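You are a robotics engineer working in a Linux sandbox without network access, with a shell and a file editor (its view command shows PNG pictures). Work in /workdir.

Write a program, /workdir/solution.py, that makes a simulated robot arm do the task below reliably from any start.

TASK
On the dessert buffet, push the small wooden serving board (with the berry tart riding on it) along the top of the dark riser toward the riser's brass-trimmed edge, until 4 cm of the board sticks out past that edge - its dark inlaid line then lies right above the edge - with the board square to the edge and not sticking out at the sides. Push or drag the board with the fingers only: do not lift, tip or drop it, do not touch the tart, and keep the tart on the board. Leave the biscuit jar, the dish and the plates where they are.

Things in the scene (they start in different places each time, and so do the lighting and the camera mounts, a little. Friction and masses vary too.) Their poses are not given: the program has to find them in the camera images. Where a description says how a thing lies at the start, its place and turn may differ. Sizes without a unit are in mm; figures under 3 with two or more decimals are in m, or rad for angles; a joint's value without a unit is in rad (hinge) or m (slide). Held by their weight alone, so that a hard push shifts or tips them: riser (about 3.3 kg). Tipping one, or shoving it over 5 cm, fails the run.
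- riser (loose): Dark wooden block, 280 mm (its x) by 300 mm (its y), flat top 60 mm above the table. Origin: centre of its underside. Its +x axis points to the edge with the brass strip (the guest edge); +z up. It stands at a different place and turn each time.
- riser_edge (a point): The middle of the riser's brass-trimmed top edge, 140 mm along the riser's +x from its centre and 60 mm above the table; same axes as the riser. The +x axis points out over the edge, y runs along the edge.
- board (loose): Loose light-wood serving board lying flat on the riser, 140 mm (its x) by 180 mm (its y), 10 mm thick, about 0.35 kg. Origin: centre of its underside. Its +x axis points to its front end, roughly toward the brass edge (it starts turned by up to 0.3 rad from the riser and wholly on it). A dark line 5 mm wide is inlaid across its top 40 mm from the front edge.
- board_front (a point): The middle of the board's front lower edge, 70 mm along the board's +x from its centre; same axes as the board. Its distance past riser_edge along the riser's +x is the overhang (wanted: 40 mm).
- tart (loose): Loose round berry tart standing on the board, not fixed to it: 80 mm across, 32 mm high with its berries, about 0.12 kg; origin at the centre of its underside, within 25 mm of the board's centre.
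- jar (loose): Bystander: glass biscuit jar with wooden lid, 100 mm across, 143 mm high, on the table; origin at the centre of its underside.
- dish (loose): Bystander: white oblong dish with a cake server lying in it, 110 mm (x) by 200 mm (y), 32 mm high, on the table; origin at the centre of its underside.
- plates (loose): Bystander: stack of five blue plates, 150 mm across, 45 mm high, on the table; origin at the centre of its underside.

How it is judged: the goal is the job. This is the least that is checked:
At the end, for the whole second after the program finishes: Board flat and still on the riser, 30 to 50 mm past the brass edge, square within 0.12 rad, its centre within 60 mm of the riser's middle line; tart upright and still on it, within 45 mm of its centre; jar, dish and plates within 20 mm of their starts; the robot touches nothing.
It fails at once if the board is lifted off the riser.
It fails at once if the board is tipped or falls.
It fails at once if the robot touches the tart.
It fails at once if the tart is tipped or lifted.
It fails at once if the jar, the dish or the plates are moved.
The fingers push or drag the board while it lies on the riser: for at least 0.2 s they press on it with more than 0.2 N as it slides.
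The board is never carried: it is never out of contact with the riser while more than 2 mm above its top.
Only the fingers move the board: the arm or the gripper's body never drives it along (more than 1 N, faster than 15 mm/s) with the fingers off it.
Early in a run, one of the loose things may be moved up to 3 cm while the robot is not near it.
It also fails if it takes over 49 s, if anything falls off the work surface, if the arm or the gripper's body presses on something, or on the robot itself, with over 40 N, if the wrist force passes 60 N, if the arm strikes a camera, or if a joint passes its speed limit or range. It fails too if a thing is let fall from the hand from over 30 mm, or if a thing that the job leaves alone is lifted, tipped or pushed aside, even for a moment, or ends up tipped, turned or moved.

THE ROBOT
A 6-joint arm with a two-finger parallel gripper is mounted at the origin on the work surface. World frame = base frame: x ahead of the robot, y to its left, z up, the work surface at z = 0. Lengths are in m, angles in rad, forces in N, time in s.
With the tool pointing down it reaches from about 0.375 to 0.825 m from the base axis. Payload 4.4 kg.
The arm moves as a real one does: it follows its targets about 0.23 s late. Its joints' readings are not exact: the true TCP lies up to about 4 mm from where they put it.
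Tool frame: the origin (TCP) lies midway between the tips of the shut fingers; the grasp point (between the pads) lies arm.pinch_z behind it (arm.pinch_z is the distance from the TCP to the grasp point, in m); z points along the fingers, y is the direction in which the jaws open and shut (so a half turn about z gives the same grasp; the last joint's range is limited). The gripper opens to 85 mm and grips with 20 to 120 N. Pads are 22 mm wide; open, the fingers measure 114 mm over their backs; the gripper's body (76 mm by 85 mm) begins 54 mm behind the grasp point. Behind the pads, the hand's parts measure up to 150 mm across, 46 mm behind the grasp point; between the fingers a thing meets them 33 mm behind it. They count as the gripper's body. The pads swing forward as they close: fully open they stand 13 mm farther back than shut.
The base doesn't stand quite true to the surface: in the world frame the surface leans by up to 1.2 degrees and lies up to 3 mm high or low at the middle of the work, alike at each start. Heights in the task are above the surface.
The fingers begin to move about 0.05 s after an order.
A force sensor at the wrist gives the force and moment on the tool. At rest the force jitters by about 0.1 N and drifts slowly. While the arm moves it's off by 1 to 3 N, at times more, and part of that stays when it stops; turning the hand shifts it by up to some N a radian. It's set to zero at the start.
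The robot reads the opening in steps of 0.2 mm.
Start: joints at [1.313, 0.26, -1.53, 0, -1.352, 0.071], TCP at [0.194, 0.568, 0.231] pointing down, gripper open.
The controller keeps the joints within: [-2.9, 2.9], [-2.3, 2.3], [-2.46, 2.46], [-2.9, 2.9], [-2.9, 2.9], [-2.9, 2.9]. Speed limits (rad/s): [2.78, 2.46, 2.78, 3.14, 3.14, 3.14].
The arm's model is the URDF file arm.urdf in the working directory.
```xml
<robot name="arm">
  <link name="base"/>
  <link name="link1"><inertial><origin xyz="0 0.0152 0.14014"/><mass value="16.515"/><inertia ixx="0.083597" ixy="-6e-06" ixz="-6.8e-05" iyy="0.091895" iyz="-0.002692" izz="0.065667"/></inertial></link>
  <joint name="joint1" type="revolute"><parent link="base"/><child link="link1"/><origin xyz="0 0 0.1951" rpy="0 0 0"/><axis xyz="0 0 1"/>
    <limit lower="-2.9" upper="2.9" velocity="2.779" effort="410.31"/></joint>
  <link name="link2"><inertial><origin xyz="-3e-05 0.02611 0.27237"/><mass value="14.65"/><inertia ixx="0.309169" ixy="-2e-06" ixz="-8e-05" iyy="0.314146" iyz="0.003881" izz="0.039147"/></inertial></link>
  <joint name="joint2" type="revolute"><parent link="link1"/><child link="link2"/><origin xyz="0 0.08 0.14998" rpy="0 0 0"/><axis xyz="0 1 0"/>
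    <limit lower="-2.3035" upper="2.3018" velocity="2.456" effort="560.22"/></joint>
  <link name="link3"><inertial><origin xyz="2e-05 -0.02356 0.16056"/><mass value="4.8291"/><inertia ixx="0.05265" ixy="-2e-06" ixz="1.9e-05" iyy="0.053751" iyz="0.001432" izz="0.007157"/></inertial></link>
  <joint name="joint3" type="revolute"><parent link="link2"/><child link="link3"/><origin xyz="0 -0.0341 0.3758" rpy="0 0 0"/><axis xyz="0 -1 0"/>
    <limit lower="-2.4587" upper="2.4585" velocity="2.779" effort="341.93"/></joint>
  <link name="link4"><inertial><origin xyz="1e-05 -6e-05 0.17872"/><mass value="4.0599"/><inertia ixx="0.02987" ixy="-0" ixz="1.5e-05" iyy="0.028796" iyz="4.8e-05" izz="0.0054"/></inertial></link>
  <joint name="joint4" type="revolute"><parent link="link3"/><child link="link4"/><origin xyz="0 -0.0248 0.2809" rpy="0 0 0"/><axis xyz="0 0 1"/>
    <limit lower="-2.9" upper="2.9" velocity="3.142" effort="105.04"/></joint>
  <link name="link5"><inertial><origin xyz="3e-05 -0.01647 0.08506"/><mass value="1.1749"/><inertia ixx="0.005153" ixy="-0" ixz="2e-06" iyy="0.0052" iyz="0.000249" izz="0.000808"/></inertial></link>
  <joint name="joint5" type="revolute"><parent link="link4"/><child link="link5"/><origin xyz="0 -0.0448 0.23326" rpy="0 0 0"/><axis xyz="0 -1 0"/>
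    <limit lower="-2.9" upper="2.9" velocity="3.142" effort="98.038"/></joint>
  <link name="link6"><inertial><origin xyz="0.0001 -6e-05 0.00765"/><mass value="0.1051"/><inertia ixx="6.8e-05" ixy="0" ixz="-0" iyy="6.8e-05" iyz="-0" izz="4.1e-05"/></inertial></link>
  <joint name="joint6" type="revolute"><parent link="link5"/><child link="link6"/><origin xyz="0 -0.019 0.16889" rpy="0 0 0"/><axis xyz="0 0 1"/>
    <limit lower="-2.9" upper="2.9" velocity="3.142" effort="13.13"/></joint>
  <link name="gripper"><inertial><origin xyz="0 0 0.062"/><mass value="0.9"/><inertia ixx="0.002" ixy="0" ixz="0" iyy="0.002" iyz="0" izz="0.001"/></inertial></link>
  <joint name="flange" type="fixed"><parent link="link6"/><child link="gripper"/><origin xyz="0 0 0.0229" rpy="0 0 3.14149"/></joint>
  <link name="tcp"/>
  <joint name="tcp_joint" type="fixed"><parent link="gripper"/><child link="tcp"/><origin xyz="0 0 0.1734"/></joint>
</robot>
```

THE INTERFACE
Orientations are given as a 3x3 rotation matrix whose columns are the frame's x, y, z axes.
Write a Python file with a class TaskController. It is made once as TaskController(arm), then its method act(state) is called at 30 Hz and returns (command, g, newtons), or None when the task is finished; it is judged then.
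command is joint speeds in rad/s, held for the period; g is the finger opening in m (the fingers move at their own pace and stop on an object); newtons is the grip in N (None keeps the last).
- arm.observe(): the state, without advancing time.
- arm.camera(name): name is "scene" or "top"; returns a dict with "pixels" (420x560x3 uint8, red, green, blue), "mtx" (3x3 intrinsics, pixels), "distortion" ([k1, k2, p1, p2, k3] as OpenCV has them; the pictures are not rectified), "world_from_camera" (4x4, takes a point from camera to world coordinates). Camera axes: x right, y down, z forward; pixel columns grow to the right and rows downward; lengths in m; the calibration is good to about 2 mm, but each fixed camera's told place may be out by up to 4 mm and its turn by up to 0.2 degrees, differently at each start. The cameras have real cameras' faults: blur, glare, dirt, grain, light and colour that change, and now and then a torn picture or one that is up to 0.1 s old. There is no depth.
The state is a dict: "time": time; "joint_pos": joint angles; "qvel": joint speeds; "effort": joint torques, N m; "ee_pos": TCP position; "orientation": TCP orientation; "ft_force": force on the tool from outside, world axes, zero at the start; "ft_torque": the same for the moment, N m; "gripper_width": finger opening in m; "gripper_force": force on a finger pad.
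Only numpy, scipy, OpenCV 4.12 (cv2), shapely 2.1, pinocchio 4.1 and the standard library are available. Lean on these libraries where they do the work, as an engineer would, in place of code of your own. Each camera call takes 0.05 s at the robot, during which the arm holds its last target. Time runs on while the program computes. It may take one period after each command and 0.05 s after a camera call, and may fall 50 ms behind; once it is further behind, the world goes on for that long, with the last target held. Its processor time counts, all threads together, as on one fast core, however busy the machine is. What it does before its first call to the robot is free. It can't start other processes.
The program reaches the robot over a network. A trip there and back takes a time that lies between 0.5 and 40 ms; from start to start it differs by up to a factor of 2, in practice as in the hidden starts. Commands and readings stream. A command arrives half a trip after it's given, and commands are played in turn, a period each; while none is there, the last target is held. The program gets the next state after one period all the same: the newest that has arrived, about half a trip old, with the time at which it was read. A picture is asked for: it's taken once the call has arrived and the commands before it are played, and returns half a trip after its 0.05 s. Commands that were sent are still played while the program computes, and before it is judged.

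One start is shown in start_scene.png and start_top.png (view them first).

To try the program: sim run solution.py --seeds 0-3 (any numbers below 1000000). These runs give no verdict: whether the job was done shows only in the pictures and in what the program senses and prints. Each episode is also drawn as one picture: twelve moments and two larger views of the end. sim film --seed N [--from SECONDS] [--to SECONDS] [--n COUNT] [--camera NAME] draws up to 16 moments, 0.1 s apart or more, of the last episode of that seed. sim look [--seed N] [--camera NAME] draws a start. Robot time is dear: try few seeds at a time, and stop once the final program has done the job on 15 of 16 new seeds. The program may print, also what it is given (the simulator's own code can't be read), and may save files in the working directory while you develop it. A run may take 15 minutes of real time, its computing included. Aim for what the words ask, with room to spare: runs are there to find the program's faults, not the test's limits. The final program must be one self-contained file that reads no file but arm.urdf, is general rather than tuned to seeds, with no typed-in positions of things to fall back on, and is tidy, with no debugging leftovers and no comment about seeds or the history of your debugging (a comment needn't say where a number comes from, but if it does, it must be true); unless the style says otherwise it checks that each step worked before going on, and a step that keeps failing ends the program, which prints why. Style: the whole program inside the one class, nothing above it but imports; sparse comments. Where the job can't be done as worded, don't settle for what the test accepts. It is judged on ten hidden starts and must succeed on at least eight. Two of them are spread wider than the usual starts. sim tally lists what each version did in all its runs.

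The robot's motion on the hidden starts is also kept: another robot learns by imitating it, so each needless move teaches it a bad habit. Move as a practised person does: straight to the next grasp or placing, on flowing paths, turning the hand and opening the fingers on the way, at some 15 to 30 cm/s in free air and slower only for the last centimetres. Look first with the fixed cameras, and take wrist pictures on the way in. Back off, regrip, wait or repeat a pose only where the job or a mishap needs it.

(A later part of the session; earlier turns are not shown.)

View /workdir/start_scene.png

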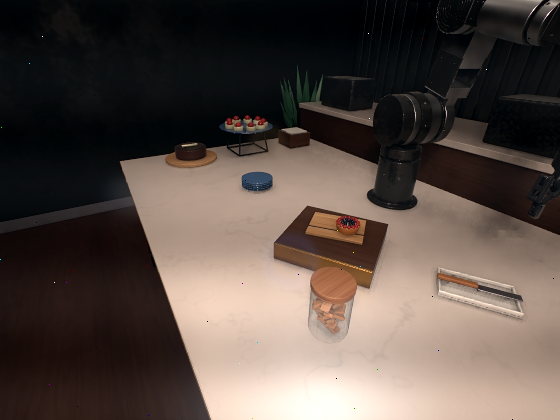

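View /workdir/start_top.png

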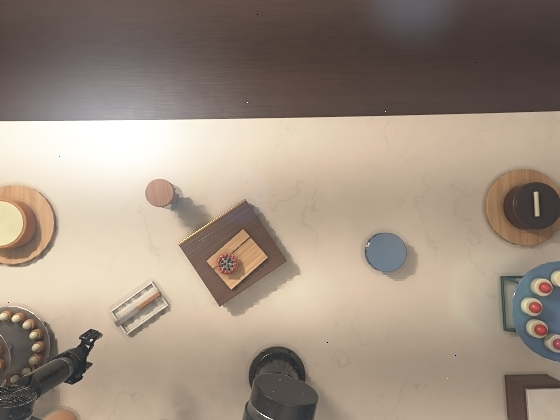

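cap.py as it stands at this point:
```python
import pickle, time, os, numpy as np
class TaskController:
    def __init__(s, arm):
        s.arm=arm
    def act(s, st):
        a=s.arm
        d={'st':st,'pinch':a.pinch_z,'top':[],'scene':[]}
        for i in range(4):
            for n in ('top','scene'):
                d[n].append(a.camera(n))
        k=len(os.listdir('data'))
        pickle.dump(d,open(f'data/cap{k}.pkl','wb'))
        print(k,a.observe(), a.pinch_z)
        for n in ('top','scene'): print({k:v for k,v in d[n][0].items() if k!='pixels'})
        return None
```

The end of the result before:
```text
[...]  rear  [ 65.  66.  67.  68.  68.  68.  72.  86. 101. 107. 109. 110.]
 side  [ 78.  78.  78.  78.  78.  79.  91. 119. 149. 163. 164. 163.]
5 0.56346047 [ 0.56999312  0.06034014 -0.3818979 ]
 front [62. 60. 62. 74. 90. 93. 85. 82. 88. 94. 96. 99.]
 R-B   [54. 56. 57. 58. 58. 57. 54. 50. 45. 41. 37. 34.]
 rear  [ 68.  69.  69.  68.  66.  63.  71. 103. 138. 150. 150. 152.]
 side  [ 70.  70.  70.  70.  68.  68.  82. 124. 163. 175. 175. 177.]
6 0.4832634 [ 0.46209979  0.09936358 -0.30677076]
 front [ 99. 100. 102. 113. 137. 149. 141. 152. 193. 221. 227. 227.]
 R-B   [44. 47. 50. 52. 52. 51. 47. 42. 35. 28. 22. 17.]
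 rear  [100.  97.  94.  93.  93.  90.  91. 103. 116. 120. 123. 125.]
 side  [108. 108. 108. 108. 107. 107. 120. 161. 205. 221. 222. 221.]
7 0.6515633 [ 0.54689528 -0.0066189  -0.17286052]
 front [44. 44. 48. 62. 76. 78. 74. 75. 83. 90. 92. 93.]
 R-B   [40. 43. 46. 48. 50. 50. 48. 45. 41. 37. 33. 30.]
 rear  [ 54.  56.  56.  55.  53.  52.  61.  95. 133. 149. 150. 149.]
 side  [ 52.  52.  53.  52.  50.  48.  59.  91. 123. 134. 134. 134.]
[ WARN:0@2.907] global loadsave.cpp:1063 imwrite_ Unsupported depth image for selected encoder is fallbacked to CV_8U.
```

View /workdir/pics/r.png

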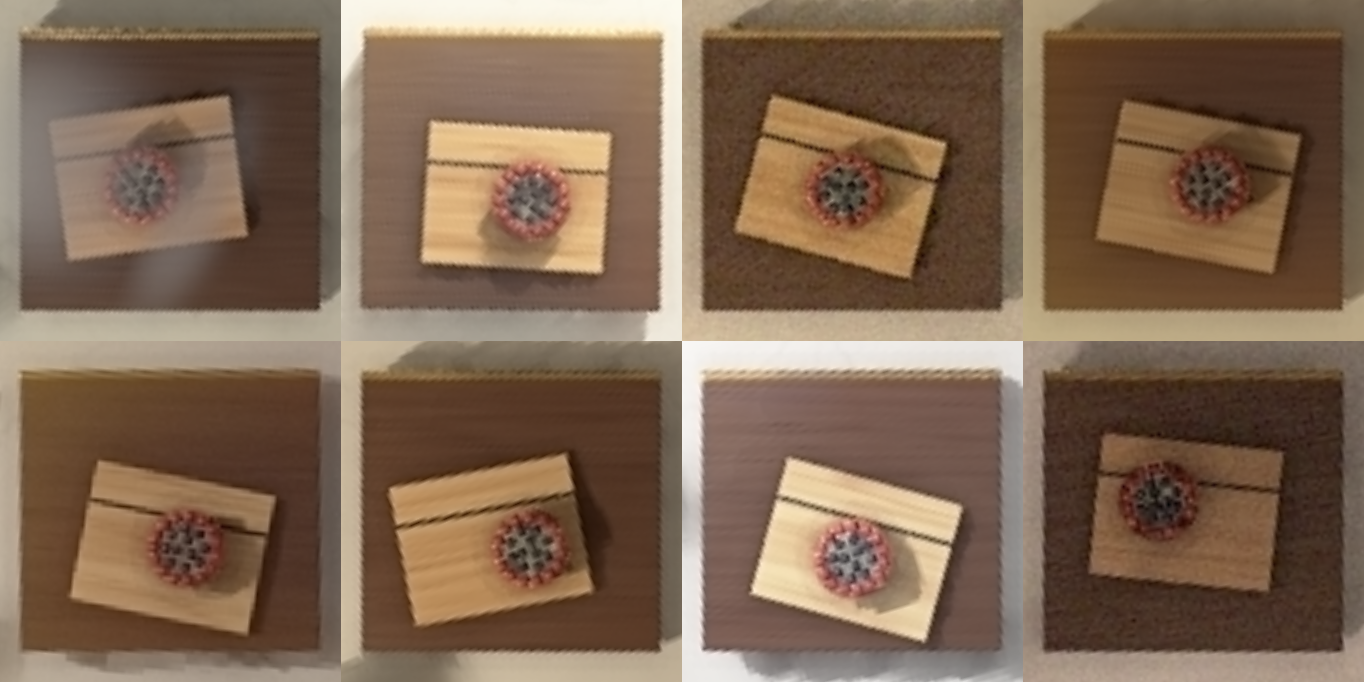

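```bash
cd /workdir; cat > solution.py <<'E'
import cv2
import numpy as np
import pinocchio as pin
from scipy.ndimage import gaussian_filter1d
from scipy.optimize import least_squares


class TaskController:
    """Lands the open fingers behind the board and squares it up in one steered push.

    Planar poses are (x, y, yaw). The hand's pose is (x, y, yaw, z) of the point
    midway between the open fingertips.
    """

    DT = 1 / 30
    RISER_HALF = (0.14, 0.15)
    BOARD_HALF = (0.07, 0.09)
    RISER_TOP, BOARD_TOP = 0.06, 0.07
    BRASS_WIDTH = 0.008
    INLAY_X = 0.03
    TART_RADIUS = 0.04
    OVERHANG = 0.04
    GOAL_X = RISER_HALF[0] + OVERHANG - BOARD_HALF[0]

    OPENING = 0.085
    TIP_SETBACK = 0.013
    PAD_HALF = 0.011
    LANDING_GAP = 0.014
    SKIM = 0.003
    HOVER = 0.125

    def __init__(self, arm):
        self.arm = arm
        cv2.setNumThreads(1)
        self.model = pin.buildModelFromUrdf("arm.urdf")
        self.data = self.model.createData()
        self.tcp = self.model.getFrameId("tcp")
        self.riser_filters = self.make_riser_filters()
        self.scene_shift = np.zeros(2)
        self.script = self.run()

    def act(self, state):
        self.state = state
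        return next(self.script, None)

    # The job

    def run(self):
        self.q = np.array(self.state["joint_pos"])
        axis = self.state["orientation"][:, 0]
        x, y, z = self.state["ee_pos"]
        self.hand = np.array([x, y, np.arctan2(axis[1], axis[0]), z + self.TIP_SETBACK])
        try:
            yield from self.survey()
            for _ in range(3):
                yield from self.approach()
                yield from self.touch_down()
                fault = yield from self.push()
                yield from self.withdraw()
                if fault is None:
                    print(f"Done: {self.describe()}")
                    return
                print(f"Push fell short: {fault}")
            raise RuntimeError("three pushes did not place the board")
        except RuntimeError as error:
            print(f"Stopped: {error}")
            if self.hand[3] < self.HOVER - 0.01:
                yield from self.withdraw()

    def survey(self):
        for _ in range(8):
            top, scene = self.picture("top"), self.picture("scene")
            if self.find_things(top):
                seen = self.fit([scene], self.board_edges, self.board, 0.025, 0.06)
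                if seen is not None:
                    self.scene_shift = self.board[:2] - seen[:2]
                return
            yield from self.hold(0.2)
        raise RuntimeError("cannot find the riser and the board")

    def landing(self):
        turn = self.relative(self.riser, self.board)[2]
        side = np.clip(0.05 * turn, -0.015, 0.015)
        back = self.BOARD_HALF[0] + self.PAD_HALF + self.LANDING_GAP
        return self.compose(self.board, (-back, side, 0))

    def approach(self):
        start, goal = self.hand, np.r_[self.landing(), self.HOVER]
        above = np.r_[goal[:3], max(start[3], self.HOVER)]
        yield from self.glide([start, (start + above) / 2, above, goal], 0.28, end_speed=0.06)
        self.look_again()

    def look_again(self):
        for _ in range(6):
            before = self.board
            top = self.picture("top")
            riser = self.fit([top], self.riser_edges, self.riser, 0.04, 0.2)
            if riser is None:
                continue
            self.riser = riser
            board = self.fit([top], self.board_edges, self.board, 0.04, 0.3)
            if board is None:
                continue
            self.board = board
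            if np.linalg.norm(board[:2] - before[:2]) < 0.003:
                return
        raise RuntimeError("lost sight of the board")

    def touch_down(self):
        start, spot = self.hand, self.landing()
        low = np.r_[spot, self.RISER_TOP + 0.010]
        yield from self.glide([start, np.r_[spot, start[3] - 0.02], np.r_[spot, start[3] - 0.03], low],
                              0.10, start_speed=0.06, end_speed=0.012)
        forces = []
        while self.hand[3] > self.RISER_TOP - 0.015:
            forces.append(self.state["ft_force"][2])
            if len(forces) > 4 and forces[-1] - np.median(forces[-12:-2]) > 3.0:
                self.skim_z = self.felt_hand()[3] + self.SKIM
                yield self.command(np.r_[spot, self.skim_z])
                yield from self.hold(0.1)
                return
            yield self.command(self.hand - (0, 0, 0, 0.012 * self.DT))
        raise RuntimeError("the fingers did not meet the riser")

    def push(self):
        hand = self.relative(self.riser, self.hand[:3])
        grip = self.relative(self.hand[:3], self.board)
        free = grip[0] - self.BOARD_HALF[0] - self.PAD_HALF
        grip[0] -= free
        grip[2] = 0
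        travelled, speed = -free, 0.0
        looks = [lambda: travelled > 0.03, lambda: left < 0.015]
        while True:
            board = self.compose(hand, grip)
            left = self.GOAL_X - board[0]
            if left < 0.0003:
                break
            speed = min(speed + 0.2 * self.DT, 0.07, 0.012 + 1.2 * left)
            step = min(speed * self.DT, left)
            slip = turn = 0.0
            if travelled > 0:
                turning = max(left - 0.02, 0.01)
                turn = np.clip(-board[2] / turning, -4, 4)
                end_y = board[1] + board[2] * turning / 2
                slip = np.clip((np.clip(end_y, -0.015, 0.015) - end_y) / max(left, 0.03), -0.15, 0.15)
            board = self.compose(board, step * np.array([1, slip, turn]))
            hand = self.compose(board, -grip)
            travelled += step
            yield self.command(np.r_[self.compose(self.riser, hand), self.skim_z])
            if looks and looks[0]():
                looks.pop(0)
                seen = self.watch(grip)
                if seen is not None:
                    grip[:2] = seen[:2]
        yield from self.hold(0.4)
        self.watch(grip)
        return None

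    def watch(self, grip):
        top = self.picture("top")
        scene = self.picture("scene")
        guess = self.compose(top["hand"][:3], grip)
        board = self.fit([top], self.board_edges, guess, 0.02, 0.2)
        if board is None:
            return None
        self.board = board
        return self.relative(top["hand"][:3], board)

    def withdraw(self):
        start = self.hand
        back = self.compose(start[:3], (-0.03, 0, 0))
        yield from self.glide([start, np.r_[back, start[3] + 0.005], np.r_[back, self.HOVER]], 0.15)
        yield from self.hold(0.2)

    def describe(self):
        x, y, yaw = self.relative(self.riser, self.board)
        overhang = x + self.BOARD_HALF[0] * np.cos(yaw) - self.RISER_HALF[0]
        return f"overhang {overhang * 1e3:.1f} mm, {y * 1e3:.1f} mm off the middle, turned {yaw:.3f} rad"

    # Motion

    def command(self, hand):
        c, s = np.cos(hand[2]), np.sin(hand[2])
        goal = pin.SE3(np.array([[c, s, 0], [s, -c, 0], [0, 0, -1]]),
                       np.array([hand[0], hand[1], hand[3] - self.TIP_SETBACK]))
        q = self.q.copy()
        for _ in range(3):
            jacobian = pin.computeFrameJacobian(self.model, self.data, q, self.tcp)
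            error = pin.log6(self.data.oMf[self.tcp].actInv(goal)).vector
            q += np.linalg.solve(jacobian, error)
        speeds = (q - self.q) / self.DT
        if np.any(np.abs(q) > self.model.upperPositionLimit - 0.005):
            raise RuntimeError("the board is out of reach")
        self.q, self.hand = q, np.array(hand)
        return speeds, self.OPENING, None

    def hold(self, seconds):
        for _ in range(round(seconds / self.DT)):
            yield self.command(self.hand)

    def glide(self, points, top_speed, start_speed=0.0, end_speed=0.0):
        """Follows the Bezier curve with these control points."""
        u = np.linspace(0, 1, 200)[:, None, None]
        curve = np.array(points)[None]
        while curve.shape[1] > 1:
            curve = (1 - u) * curve[:, :-1] + u * curve[:, 1:]
        curve = curve[:, 0]
        along = np.r_[0, np.cumsum(np.linalg.norm(np.diff(curve, axis=0) * (1, 1, 0.1, 1), axis=1))]
        done, speed, accel = 0.0, start_speed, 0.45
        while done < along[-1]:
            speed = min(speed + accel * self.DT, top_speed,
                        np.sqrt(end_speed ** 2 + 1.2 * accel * (along[-1] - done)))
            done += speed * self.DT
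            yield self.command([np.interp(done, along, column) for column in curve.T])

    def felt_hand(self):
        x, y, z = self.state["ee_pos"]
        axis = self.state["orientation"][:, 0]
        return np.array([x, y, np.arctan2(axis[1], axis[0]), z + self.TIP_SETBACK])

    # Planar geometry

    @staticmethod
    def rotation(yaw):
        return np.array([[np.cos(yaw), -np.sin(yaw)], [np.sin(yaw), np.cos(yaw)]])

    def to_world(self, pose, points):
        return points @ self.rotation(pose[2]).T + pose[:2]

    def to_local(self, pose, points):
        return (points - pose[:2]) @ self.rotation(pose[2])

    def compose(self, pose, offset):
        return np.r_[self.to_world(pose, np.array(offset[:2])), pose[2] + offset[2]]

    def relative(self, frame, pose):
        return np.r_[self.to_local(frame, pose[:2]), (pose[2] - frame[2] + np.pi) % (2 * np.pi) - np.pi]

    @staticmethod
    def grid(half_x, half_y, step):
        axes = [np.arange(-round(half / step), round(half / step) + 1) * step for half in (half_x, half_y)]
        return np.stack(np.meshgrid(*axes, indexing="ij"), -1)

    # Vision

    def picture(self, name):
        view = dict(self.arm.camera(name))
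        self.state = self.arm.observe()
        view["world_from_camera"] = np.array(view["world_from_camera"])
        if name == "scene":
            view["world_from_camera"][:2, 3] += self.scene_shift
        view["rgb"] = view["pixels"].astype(np.float32)
        view["grey"] = np.log(view["rgb"] @ np.float32([0.4, 0.5, 0.1]) + 25)
        view["hand"] = self.felt_hand()
        view["arm"] = self.arm_spheres()
        return view

    def arm_spheres(self):
        """Rows (x, y, z, radius) that cover the forearm, the wrist and the hand."""
        pin.framesForwardKinematics(self.model, self.data, np.array(self.state["joint_pos"]))
        tool = self.data.oMf[self.tcp]
        elbow, wrist = self.data.oMi[3].translation, self.data.oMi[5].translation
        parts = [(elbow, wrist, 0.07), (wrist, tool.act(np.array([0, 0, -0.12])), 0.05)]
        for side in (-1, 1):
            ends = [tool.act(np.array([0, side * y, z])) for y, z in ((0.047, -0.02), (0.055, -0.07), (0.03, -0.11))]
            parts += [(ends[0], ends[1], 0.017), (ends[1], ends[2], 0.026)]
        return np.vstack([np.linspace(np.r_[a, r], np.r_[b, r], 2 + int(1.5 * np.linalg.norm(b - a) / r))
                          for a, b, r in parts])

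    @staticmethod
    def sample(view, layer, xy, z):
        """Image values at the world points (xy, z); xy has the shape (rows, columns, 2)."""
        pose = view["world_from_camera"]
        points = np.concatenate([xy, np.broadcast_to(z, xy.shape[:2])[..., None]], -1)
        points = (points - pose[:3, 3]) @ pose[:3, :3]
        flat = points[..., :2] / points[..., 2:]
        r2 = np.sum(flat ** 2, -1, keepdims=True)
        k1, k2, _, _, k3 = view["distortion"]
        flat *= 1 + r2 * (k1 + r2 * (k2 + r2 * k3))
        pixels = flat * np.diag(view["mtx"])[:2] + view["mtx"][:2, 2]
        return cv2.remap(view[layer], pixels.astype(np.float32), None, cv2.INTER_LINEAR,
                         borderMode=cv2.BORDER_REPLICATE)

    def outline(self, half, spacing=0.005):
        """Points on a rectangle's sides, clear of its corners, and their outward normals."""
        points, normals = [], []
        for normal in np.array([(1, 0), (-1, 0), (0, 1), (0, -1)]):
            tangent = np.abs(normal[::-1])
            reach = tangent @ half - 0.01
            along = np.arange(-reach, reach + 1e-6, spacing)[:, None]
            points.append(normal * half + along * tangent)
            normals.append(np.tile(normal, (len(along), 1)))
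        return np.vstack(points), np.vstack(normals)

    def riser_edges(self, pose):
        """Points, normals toward the brighter side, dark-line flags, height and things in the way."""
        points, normals = self.outline(self.RISER_HALF, 0.008)
        points[normals[:, 0] > 0, 0] -= self.BRASS_WIDTH
        on_board = np.abs(self.to_local(self.board, self.to_world(pose, points))) < np.add(self.BOARD_HALF, 0.005)
        keep = ~on_board.all(1)
        return points[keep], normals[keep], np.zeros(keep.sum(), bool), self.RISER_TOP, np.empty((0, 4))

    def board_edges(self, pose):
        points, normals = self.outline(self.BOARD_HALF)
        on_riser = np.abs(self.to_local(self.riser, self.to_world(pose, points))) < np.subtract(self.RISER_HALF, 0.012)
        keep = on_riser.all(1)
        inlay = self.grid(0, self.BOARD_HALF[1] - 0.006, 0.004)[0] + (self.INLAY_X, 0)
        points = np.vstack([points[keep], inlay])
        normals = np.vstack([-normals[keep], np.tile((1, 0), (len(inlay), 1))])
        tart = np.r_[self.to_world(pose, self.tart), self.BOARD_TOP + 0.012, self.TART_RADIUS + 0.005]
        return points, normals, np.arange(len(points)) >= keep.sum(), self.BOARD_TOP, tart[None]

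    def edge_profiles(self, views, edges, pose, offsets):
        """Edge strength across each visible model edge, and how a pose change moves that edge."""
        points, normals, is_line, z, blockers = edges(pose)
        xy, across = self.to_world(pose, points), normals @ self.rotation(pose[2]).T
        motion = np.c_[normals, points[:, 0] * normals[:, 1] - points[:, 1] * normals[:, 0]]
        strengths, motions = [], []
        for view in views:
            eye = view["world_from_camera"][:3, 3]
            rays = np.c_[xy, np.full(len(xy), z)] - eye
            rays /= np.linalg.norm(rays, axis=1, keepdims=True)
            spheres = np.vstack([view["arm"], blockers])
            centres = spheres[:, :3] - eye
            keep = np.all(np.sum(centres ** 2, 1) - (rays @ centres.T) ** 2 > spheres[:, 3] ** 2, 1)
            # Seen from low down, a side face blurs the edge above it.
            keep &= is_line | (np.sum(rays[:, :2] * across, 1) < 0.35 * -rays[:, 2])
            if not keep.any():
                continue
            grey = self.sample(view, "grey", xy[keep, None] + across[keep, None] * offsets[:, None], z)
            step = 6 * gaussian_filter1d(grey, 2, order=1, mode="nearest")
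            line = 30 * gaussian_filter1d(grey - grey.mean(), 2.5, order=2, mode="nearest")
            strengths.append(np.where(is_line[keep, None], line, step))
            motions.append(motion[keep])
        if not strengths:
            return np.empty((0, len(offsets))), np.empty((0, 3))
        return np.vstack(strengths), np.vstack(motions)

    def search(self, views, edges, pose, reach, turn):
        """The best pose on a grid around this one, and its score."""
        span = round(1e3 * (reach + 0.1 * turn)) + 6
        strength, motion = self.edge_profiles(views, edges, pose, np.arange(-span, span + 1) * 1e-3)
        strength = np.tanh(np.maximum(strength, 0) / 0.25)
        shifts = np.arange(-reach, reach + 1e-6, 0.002)
        turns = np.linspace(-turn, turn, 2 * round(turn / 0.02) + 1)
        best, total = [], 0
        for axis in (0, 1):
            rows = np.flatnonzero(motion[:, axis])
            moved = shifts[:, None] * motion[rows, axis] + turns[:, None, None] * motion[rows, 2]
            score = strength[rows, np.clip(np.rint(moved * 1e3).astype(int) + span, 0, 2 * span)].sum(-1)
            best.append(shifts[score.argmax(1)])
            total = total + score.max(1)
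        i = total.argmax()
        return self.compose(pose, (best[0][i], best[1][i], turns[i])), total[i]

    def fit(self, views, edges, pose, reach, turn):
        """The pose at which the model's edges meet those in the views, or None."""
        pose, _ = self.search(views, edges, pose, reach, turn)
        pose, _ = self.search(views, edges, pose, 0.008, 0.04)
        offsets = np.arange(-12, 13) * 1e-3
        strength, motion = self.edge_profiles(views, edges, pose, offsets)
        peak = strength[:, 7:-7].argmax(1) + 7
        a, b, c = (strength[np.arange(len(peak)), peak + i] for i in (-1, 0, 1))
        good = (b > 0.06) & (b > a) & (b > c)
        if good.sum() < 20:
            return None
        found = offsets[peak[good]] + 0.5e-3 * (a - c)[good] / (a - 2 * b + c)[good]
        motion = motion[good]
        change = least_squares(lambda x: motion @ x - found, np.zeros(3), lambda x: motion.copy(),
                               loss="soft_l1", f_scale=1e-3, x_scale=(1, 1, 10), max_nfev=10).x
        agree = np.abs(motion @ change - found) < 0.0025
        self.stats = (len(peak), good.sum(), agree.sum(), np.abs(motion[agree, :2]).sum(0))
        if agree.sum() < 0.55 * len(peak) or np.abs(motion[agree, :2]).sum(0).min() < 6:
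            return None
        return self.compose(pose, change)

    def make_riser_filters(self):
        filters = []
        for yaw in np.arange(-np.pi / 2, np.pi / 2, np.pi / 36):
            local = self.grid(0.23, 0.23, 0.008) @ self.rotation(yaw)
            outside = (np.abs(local) - self.RISER_HALF).max(-1)
            rim, inner = (outside > 0) & (outside < 0.02), (outside < 0) & (outside > -0.02)
            filters.append((yaw, np.float32(rim / rim.sum() - inner / inner.sum())))
        return filters

    def find_things(self, top):
        table = self.grid(0.5, 0.7, 0.008) + (0.5, 0)
        plan = self.sample(top, "grey", table, self.RISER_TOP)
        replies = np.array([cv2.filter2D(plan, -1, kernel) for _, kernel in self.riser_filters])
        i, row, column = np.unravel_index(replies.argmax(), replies.shape)
        # The riser is nearly square: the brass strip and the inlay tell which side is the front.
        options = []
        self.tart = np.zeros(2)
        for quarter in range(4):
            yaw = (self.riser_filters[i][0] + quarter * np.pi / 2 + np.pi) % (2 * np.pi) - np.pi
            self.board = np.r_[table[row, column], yaw]
            self.riser, riser_score = self.search([top], self.riser_edges, self.board, 0.02, 0.08)
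            board, board_score = self.search([top], self.board_edges, self.riser, 0.07, 0.4)
            board, board_score = self.search([top], self.board_edges, board, 0.02, 0.1)
            options.append((riser_score + board_score, self.riser, board))
        self.options = options
        _, self.riser, self.board = max(options, key=lambda option: option[0])
        self.riser = self.fit([top], self.riser_edges, self.riser, 0.01, 0.04)
        if self.riser is None:
            return False
        self.tart = self.find_tart(top, self.board)
        self.board = self.fit([top], self.board_edges, self.board, 0.02, 0.1)
        return self.board is not None

    def find_tart(self, view, board):
        """The tart's centre in the board's frame, from its ring of red berries."""
        local = self.grid(0.1, 0.1, 0.002)
        rgb = self.sample(view, "rgb", self.to_world(board, local), self.BOARD_TOP + 0.027)
        redness = (rgb[..., 0] - 1.6 * rgb[..., 1] + 0.6 * rgb[..., 2]) / (rgb.sum(-1) + 30)
        radius = np.linalg.norm(self.grid(0.05, 0.05, 0.002), axis=-1)
        reply = cv2.matchTemplate(redness, np.float32(np.abs(radius - 0.032) < 0.007), cv2.TM_CCOEFF_NORMED)
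        self.tart_score = reply.max()
        return self.grid(0.05, 0.05, 0.002)[np.unravel_index(reply.argmax(), reply.shape)]
E
cat > offline.py <<'E'
import pickle,numpy as np,time,sys
from solution import TaskController as T
np.set_printoptions(precision=4,suppress=True,linewidth=200)
class A:
    def camera(s,n): return s.d[n][s.i]
    def observe(s): return s.d['st']
for k in range(8):
    a=A(); a.d=pickle.load(open(f'data/cap{k}.pkl','rb')); c=T(a)
    for a.i in range(4):
        t=time.process_time(); top=c.picture('top'); ok=c.find_things(top); t1=time.process_time(); st=c.stats
        s=c.fit([c.picture('scene')],c.board_edges,c.board,.025,.06)
        print(k,ok,c.riser,c.relative(c.riser,c.board),c.tart,round(c.tart_score,2),np.sort([o[0] for o in c.options]).round(),st[:3],None if s is None else s-c.board,c.stats[:3],round(t1-t,3),round(time.process_time()-t1,3))
E
python offline.py
```

```text
0 True [ 0.6081  0.01   -0.6779] [-0.0079  0.0209  0.1394] [-0.01   0.006] 0.76 [118. 121. 221. 236.] (148, np.int64(147), np.int64(147)) [-0.0106 -0.0071 -0.0051] (101, np.int64(101), np.int64(97)) 0.209 0.012
0 True [ 0.6081  0.01   -0.6779] [-0.0079  0.0209  0.1395] [-0.008  0.006] 0.77 [118. 121. 221. 237.] (146, np.int64(145), np.int64(145)) [-0.0103 -0.0068 -0.0063] (99, np.int64(99), np.int64(93)) 0.179 0.009
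0 True [ 0.6081  0.01   -0.6779] [-0.0079  0.0209  0.1395] [-0.008  0.006] 0.77 [118. 121. 221. 237.] (146, np.int64(145), np.int64(145)) [-0.0101 -0.0063 -0.0059] (99, np.int64(99), np.int64(93)) 0.156 0.008
0 True [ 0.6081  0.01   -0.6779] [-0.0079  0.0209  0.1394] [-0.008  0.006] 0.76 [118. 121. 221. 236.] (146, np.int64(145), np.int64(145)) [-0.0104 -0.0069 -0.0059] (99, np.int64(99), np.int64(94)) 0.165 0.009
1 True [ 0.5485 -0.0243  0.6295] [-0.0284 -0.0043 -0.0559] [-0.002 -0.014] 0.84 [119. 121. 237. 260.] (143, np.int64(143), np.int64(142)) [ 0.0074  0.0011 -0.0071] (65, np.int64(65), np.int64(65)) 0.17 0.011
1 True [ 0.5485 -0.0243  0.6296] [-0.0284 -0.0043 -0.056 ] [-0.002 -0.014] 0.83 [119. 121. 237. 260.] (143, np.int64(143), np.int64(142)) [ 0.0074  0.0011 -0.0069] (65, np.int64(65), np.int64(65)) 0.181 0.013
1 True [ 0.5485 -0.0243  0.6295] [-0.0284 -0.0043 -0.0559] [-0.002 -0.014] 0.84 [120. 121. 237. 260.] (143, np.int64(143), np.int64(142)) [ 0.0074  0.0011 -0.0068] (65, np.int64(65), np.int64(65)) 0.188 0.009
1 True [ 0.5485 -0.0243  0.6295] [-0.0284 -0.0043 -0.0559] [-0.002 -0.014] 0.84 [119. 121. 237. 260.] (143, np.int64(143), np.int64(142)) [ 0.0074  0.0011 -0.0072] (65, np.int64(65), np.int64(65)) 0.186 0.012
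2 True [ 0.4564 -0.1038 -0.5698] [-0.0168  0.0124 -0.2691] [-0.004 -0.004] 0.8 [137. 137. 252. 272.] (144, np.int64(144), np.int64(144)) None (90, np.int64(90), np.int64(86)) 0.171 0.009
2 True [ 0.4564 -0.1038 -0.5702] [-0.0168  0.0125 -0.268 ] [-0.004 -0.002] 0.8 [137. 138. 251. 272.] (144, np.int64(144), np.int64(144)) [-0.0006  0.012  -0.003 ] (90, np.int64(90), np.int64(88)) 0.173 0.009
2 True [ 0.4564 -0.1039 -0.5702] [-0.0168  0.0125 -0.2695] [-0.004 -0.002] 0.79 [134. 136. 251. 273.] (144, np.int64(144), np.int64(144)) [-0.0006  0.012  -0.0014] (90, np.int64(90), np.int64(89)) 0.165 0.008
2 True [ 0.4564 -0.1038 -0.5699] [-0.0168  0.0125 -0.269 ] [-0.004 -0.002] 0.8 [135. 136. 252. 272.] (144, np.int64(144), np.int64(144)) [-0.0008  0.0119 -0.0025] (90, np.int64(90), np.int64(89)) 0.151 0.008
3 True [ 0.5176  0.0062 -0.5897] [-0.0163 -0.0052 -0.198 ] [ 0.004 -0.012] 0.79 [126. 131. 239. 261.] (140, np.int64(140), np.int64(140)) [ 0.0001 -0.0008  0.0062] (89, np.int64(89), np.int64(89)) 0.154 0.014
3 True [ 0.5176  0.0062 -0.5897] [-0.0163 -0.0052 -0.1981] [ 0.004 -0.012] 0.79 [126. 131. 239. 261.] (140, np.int64(140), np.int64(140)) [ 0.0001 -0.0008  0.0063] (89, np.int64(89), np.int64(89)) 0.191 0.01
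3 True [ 0.5176  0.0062 -0.5897] [-0.0163 -0.0052 -0.198 ] [ 0.004 -0.012] 0.8 [126. 130. 239. 262.] (140, np.int64(140), np.int64(140)) [ 0.0001 -0.0008  0.0063] (89, np.int64(89), np.int64(89)) 0.182 0.011
3 True [ 0.5176  0.0062 -0.5896] [-0.0163 -0.0052 -0.1981] [ 0.004 -0.012] 0.8 [126. 131. 239. 261.] (140, np.int64(140), np.int64(140)) [ 0.0001 -0.0008  0.0062] (89, np.int64(89), np.int64(89)) 0.192 0.01
4 True [0.575  0.0587 0.1137] [-0.0368 -0.0024 -0.2028] [ 0.002 -0.016] 0.74 [130. 132. 224. 247.] (141, np.int64(141), np.int64(141)) [ 0.001   0.0036 -0.0057] (58, np.int64(58), np.int64(57)) 0.158 0.01
4 True [0.575  0.0586 0.1139] [-0.0367 -0.0023 -0.2031] [ 0.002 -0.016] 0.75 [131. 132. 225. 247.] (141, np.int64(141), np.int64(141)) [ 0.0011  0.0036 -0.0056] (58, np.int64(58), np.int64(57)) 0.188 0.009
4 True [0.5749 0.0586 0.114 ] [-0.0367 -0.0023 -0.2032] [ 0.002 -0.016] 0.75 [130. 132. 224. 247.] (141, np.int64(141), np.int64(141)) [ 0.0011  0.0036 -0.0055] (58, np.int64(58), np.int64(57)) 0.175 0.01
4 True [0.5749 0.0586 0.1138] [-0.0367 -0.0023 -0.2028] [ 0.002 -0.016] 0.75 [130. 131. 224. 247.] (141, np.int64(141), np.int64(141)) [ 0.0011  0.0036 -0.0058] (58, np.int64(58), np.int64(57)) 0.178 0.01
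5 True [ 0.5701  0.0604 -0.381 ] [-0.0288  0.0193  0.1902] [-0.016 -0.038] 0.81 [129. 131. 242. 258.] (159, np.int64(159), np.int64(158)) [-0.0007  0.0024 -0.008 ] (79, np.int64(78), np.int64(78)) 0.157 0.009
5 True [ 0.5701  0.0604 -0.381 ] [-0.0288  0.0193  0.1904] [-0.016 -0.038] 0.81 [129. 131. 242. 259.] (159, np.int64(159), np.int64(158)) [-0.0007  0.0025 -0.0081] (79, np.int64(78), np.int64(78)) 0.172 0.01
5 True [ 0.5701  0.0604 -0.381 ] [-0.0289  0.0193  0.1903] [-0.016 -0.038] 0.81 [128. 131. 242. 258.] (159, np.int64(159), np.int64(158)) [-0.0007  0.0024 -0.0081] (79, np.int64(78), np.int64(78)) 0.166 0.011
5 True [ 0.5701  0.0604 -0.381 ] [-0.0289  0.0193  0.1902] [-0.016 -0.038] 0.82 [129. 131. 242. 258.] (159, np.int64(159), np.int64(158)) [-0.0007  0.0024 -0.008 ] (79, np.int64(78), np.int64(78)) 0.177 0.011
6 True [ 0.4624  0.0997 -0.3041] [-0.0378 -0.005  -0.2719] [-0.006  0.   ] 0.82 [133. 136. 229. 251.] (146, np.int64(146), np.int64(146)) [ 0.001  -0.0038  0.0006] (98, np.int64(97), np.int64(93)) 0.201 0.009
6 True [ 0.4624  0.0997 -0.3042] [-0.0378 -0.005  -0.2718] [-0.006  0.   ] 0.82 [133. 135. 229. 251.] (146, np.int64(146), np.int64(146)) [ 0.0007 -0.0042  0.0011] (98, np.int64(98), np.int64(92)) 0.173 0.011
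6 True [ 0.4624  0.0997 -0.3042] [-0.0378 -0.005  -0.2718] [-0.006  0.   ] 0.82 [133. 136. 229. 251.] (146, np.int64(146), np.int64(146)) [ 0.0005 -0.0046  0.0016] (98, np.int64(97), np.int64(92)) 0.153 0.008
6 True [ 0.4624  0.0997 -0.3042] [-0.0378 -0.005  -0.2718] [-0.006  0.   ] 0.82 [133. 135. 229. 251.] (146, np.int64(146), np.int64(146)) [ 0.0008 -0.0042  0.    ] (98, np.int64(98), np.int64(92)) 0.149 0.011
7 True [ 0.5468 -0.0066 -0.1726] [-0.0011  0.0073 -0.1016] [0.008 0.028] 0.8 [136. 138. 248. 266.] (139, np.int64(139), np.int64(138)) [ 0.0049  0.0011 -0.0068] (102, np.int64(102), np.int64(97)) 0.212 0.014
7 True [ 0.5468 -0.0065 -0.1726] [-0.0011  0.0072 -0.103 ] [0.008 0.028] 0.79 [138. 140. 248. 265.] (139, np.int64(139), np.int64(139)) [ 0.0049  0.0012 -0.0047] (101, np.int64(101), np.int64(99)) 0.187 0.01
7 True [ 0.5469 -0.0065 -0.1726] [-0.0012  0.0072 -0.1011] [0.008 0.028] 0.79 [138. 139. 248. 266.] (139, np.int64(139), np.int64(139)) [ 0.0049  0.001  -0.0079] (102, np.int64(101), np.int64(100)) 0.168 0.007
7 True [ 0.5469 -0.0065 -0.1725] [-0.0012  0.0071 -0.1006] [0.008 0.028] 0.79 [139. 139. 249. 265.] (139, np.int64(139), np.int64(139)) [ 0.0049  0.0009 -0.0079] (102, np.int64(101), np.int64(99)) 0.163 0.009
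```

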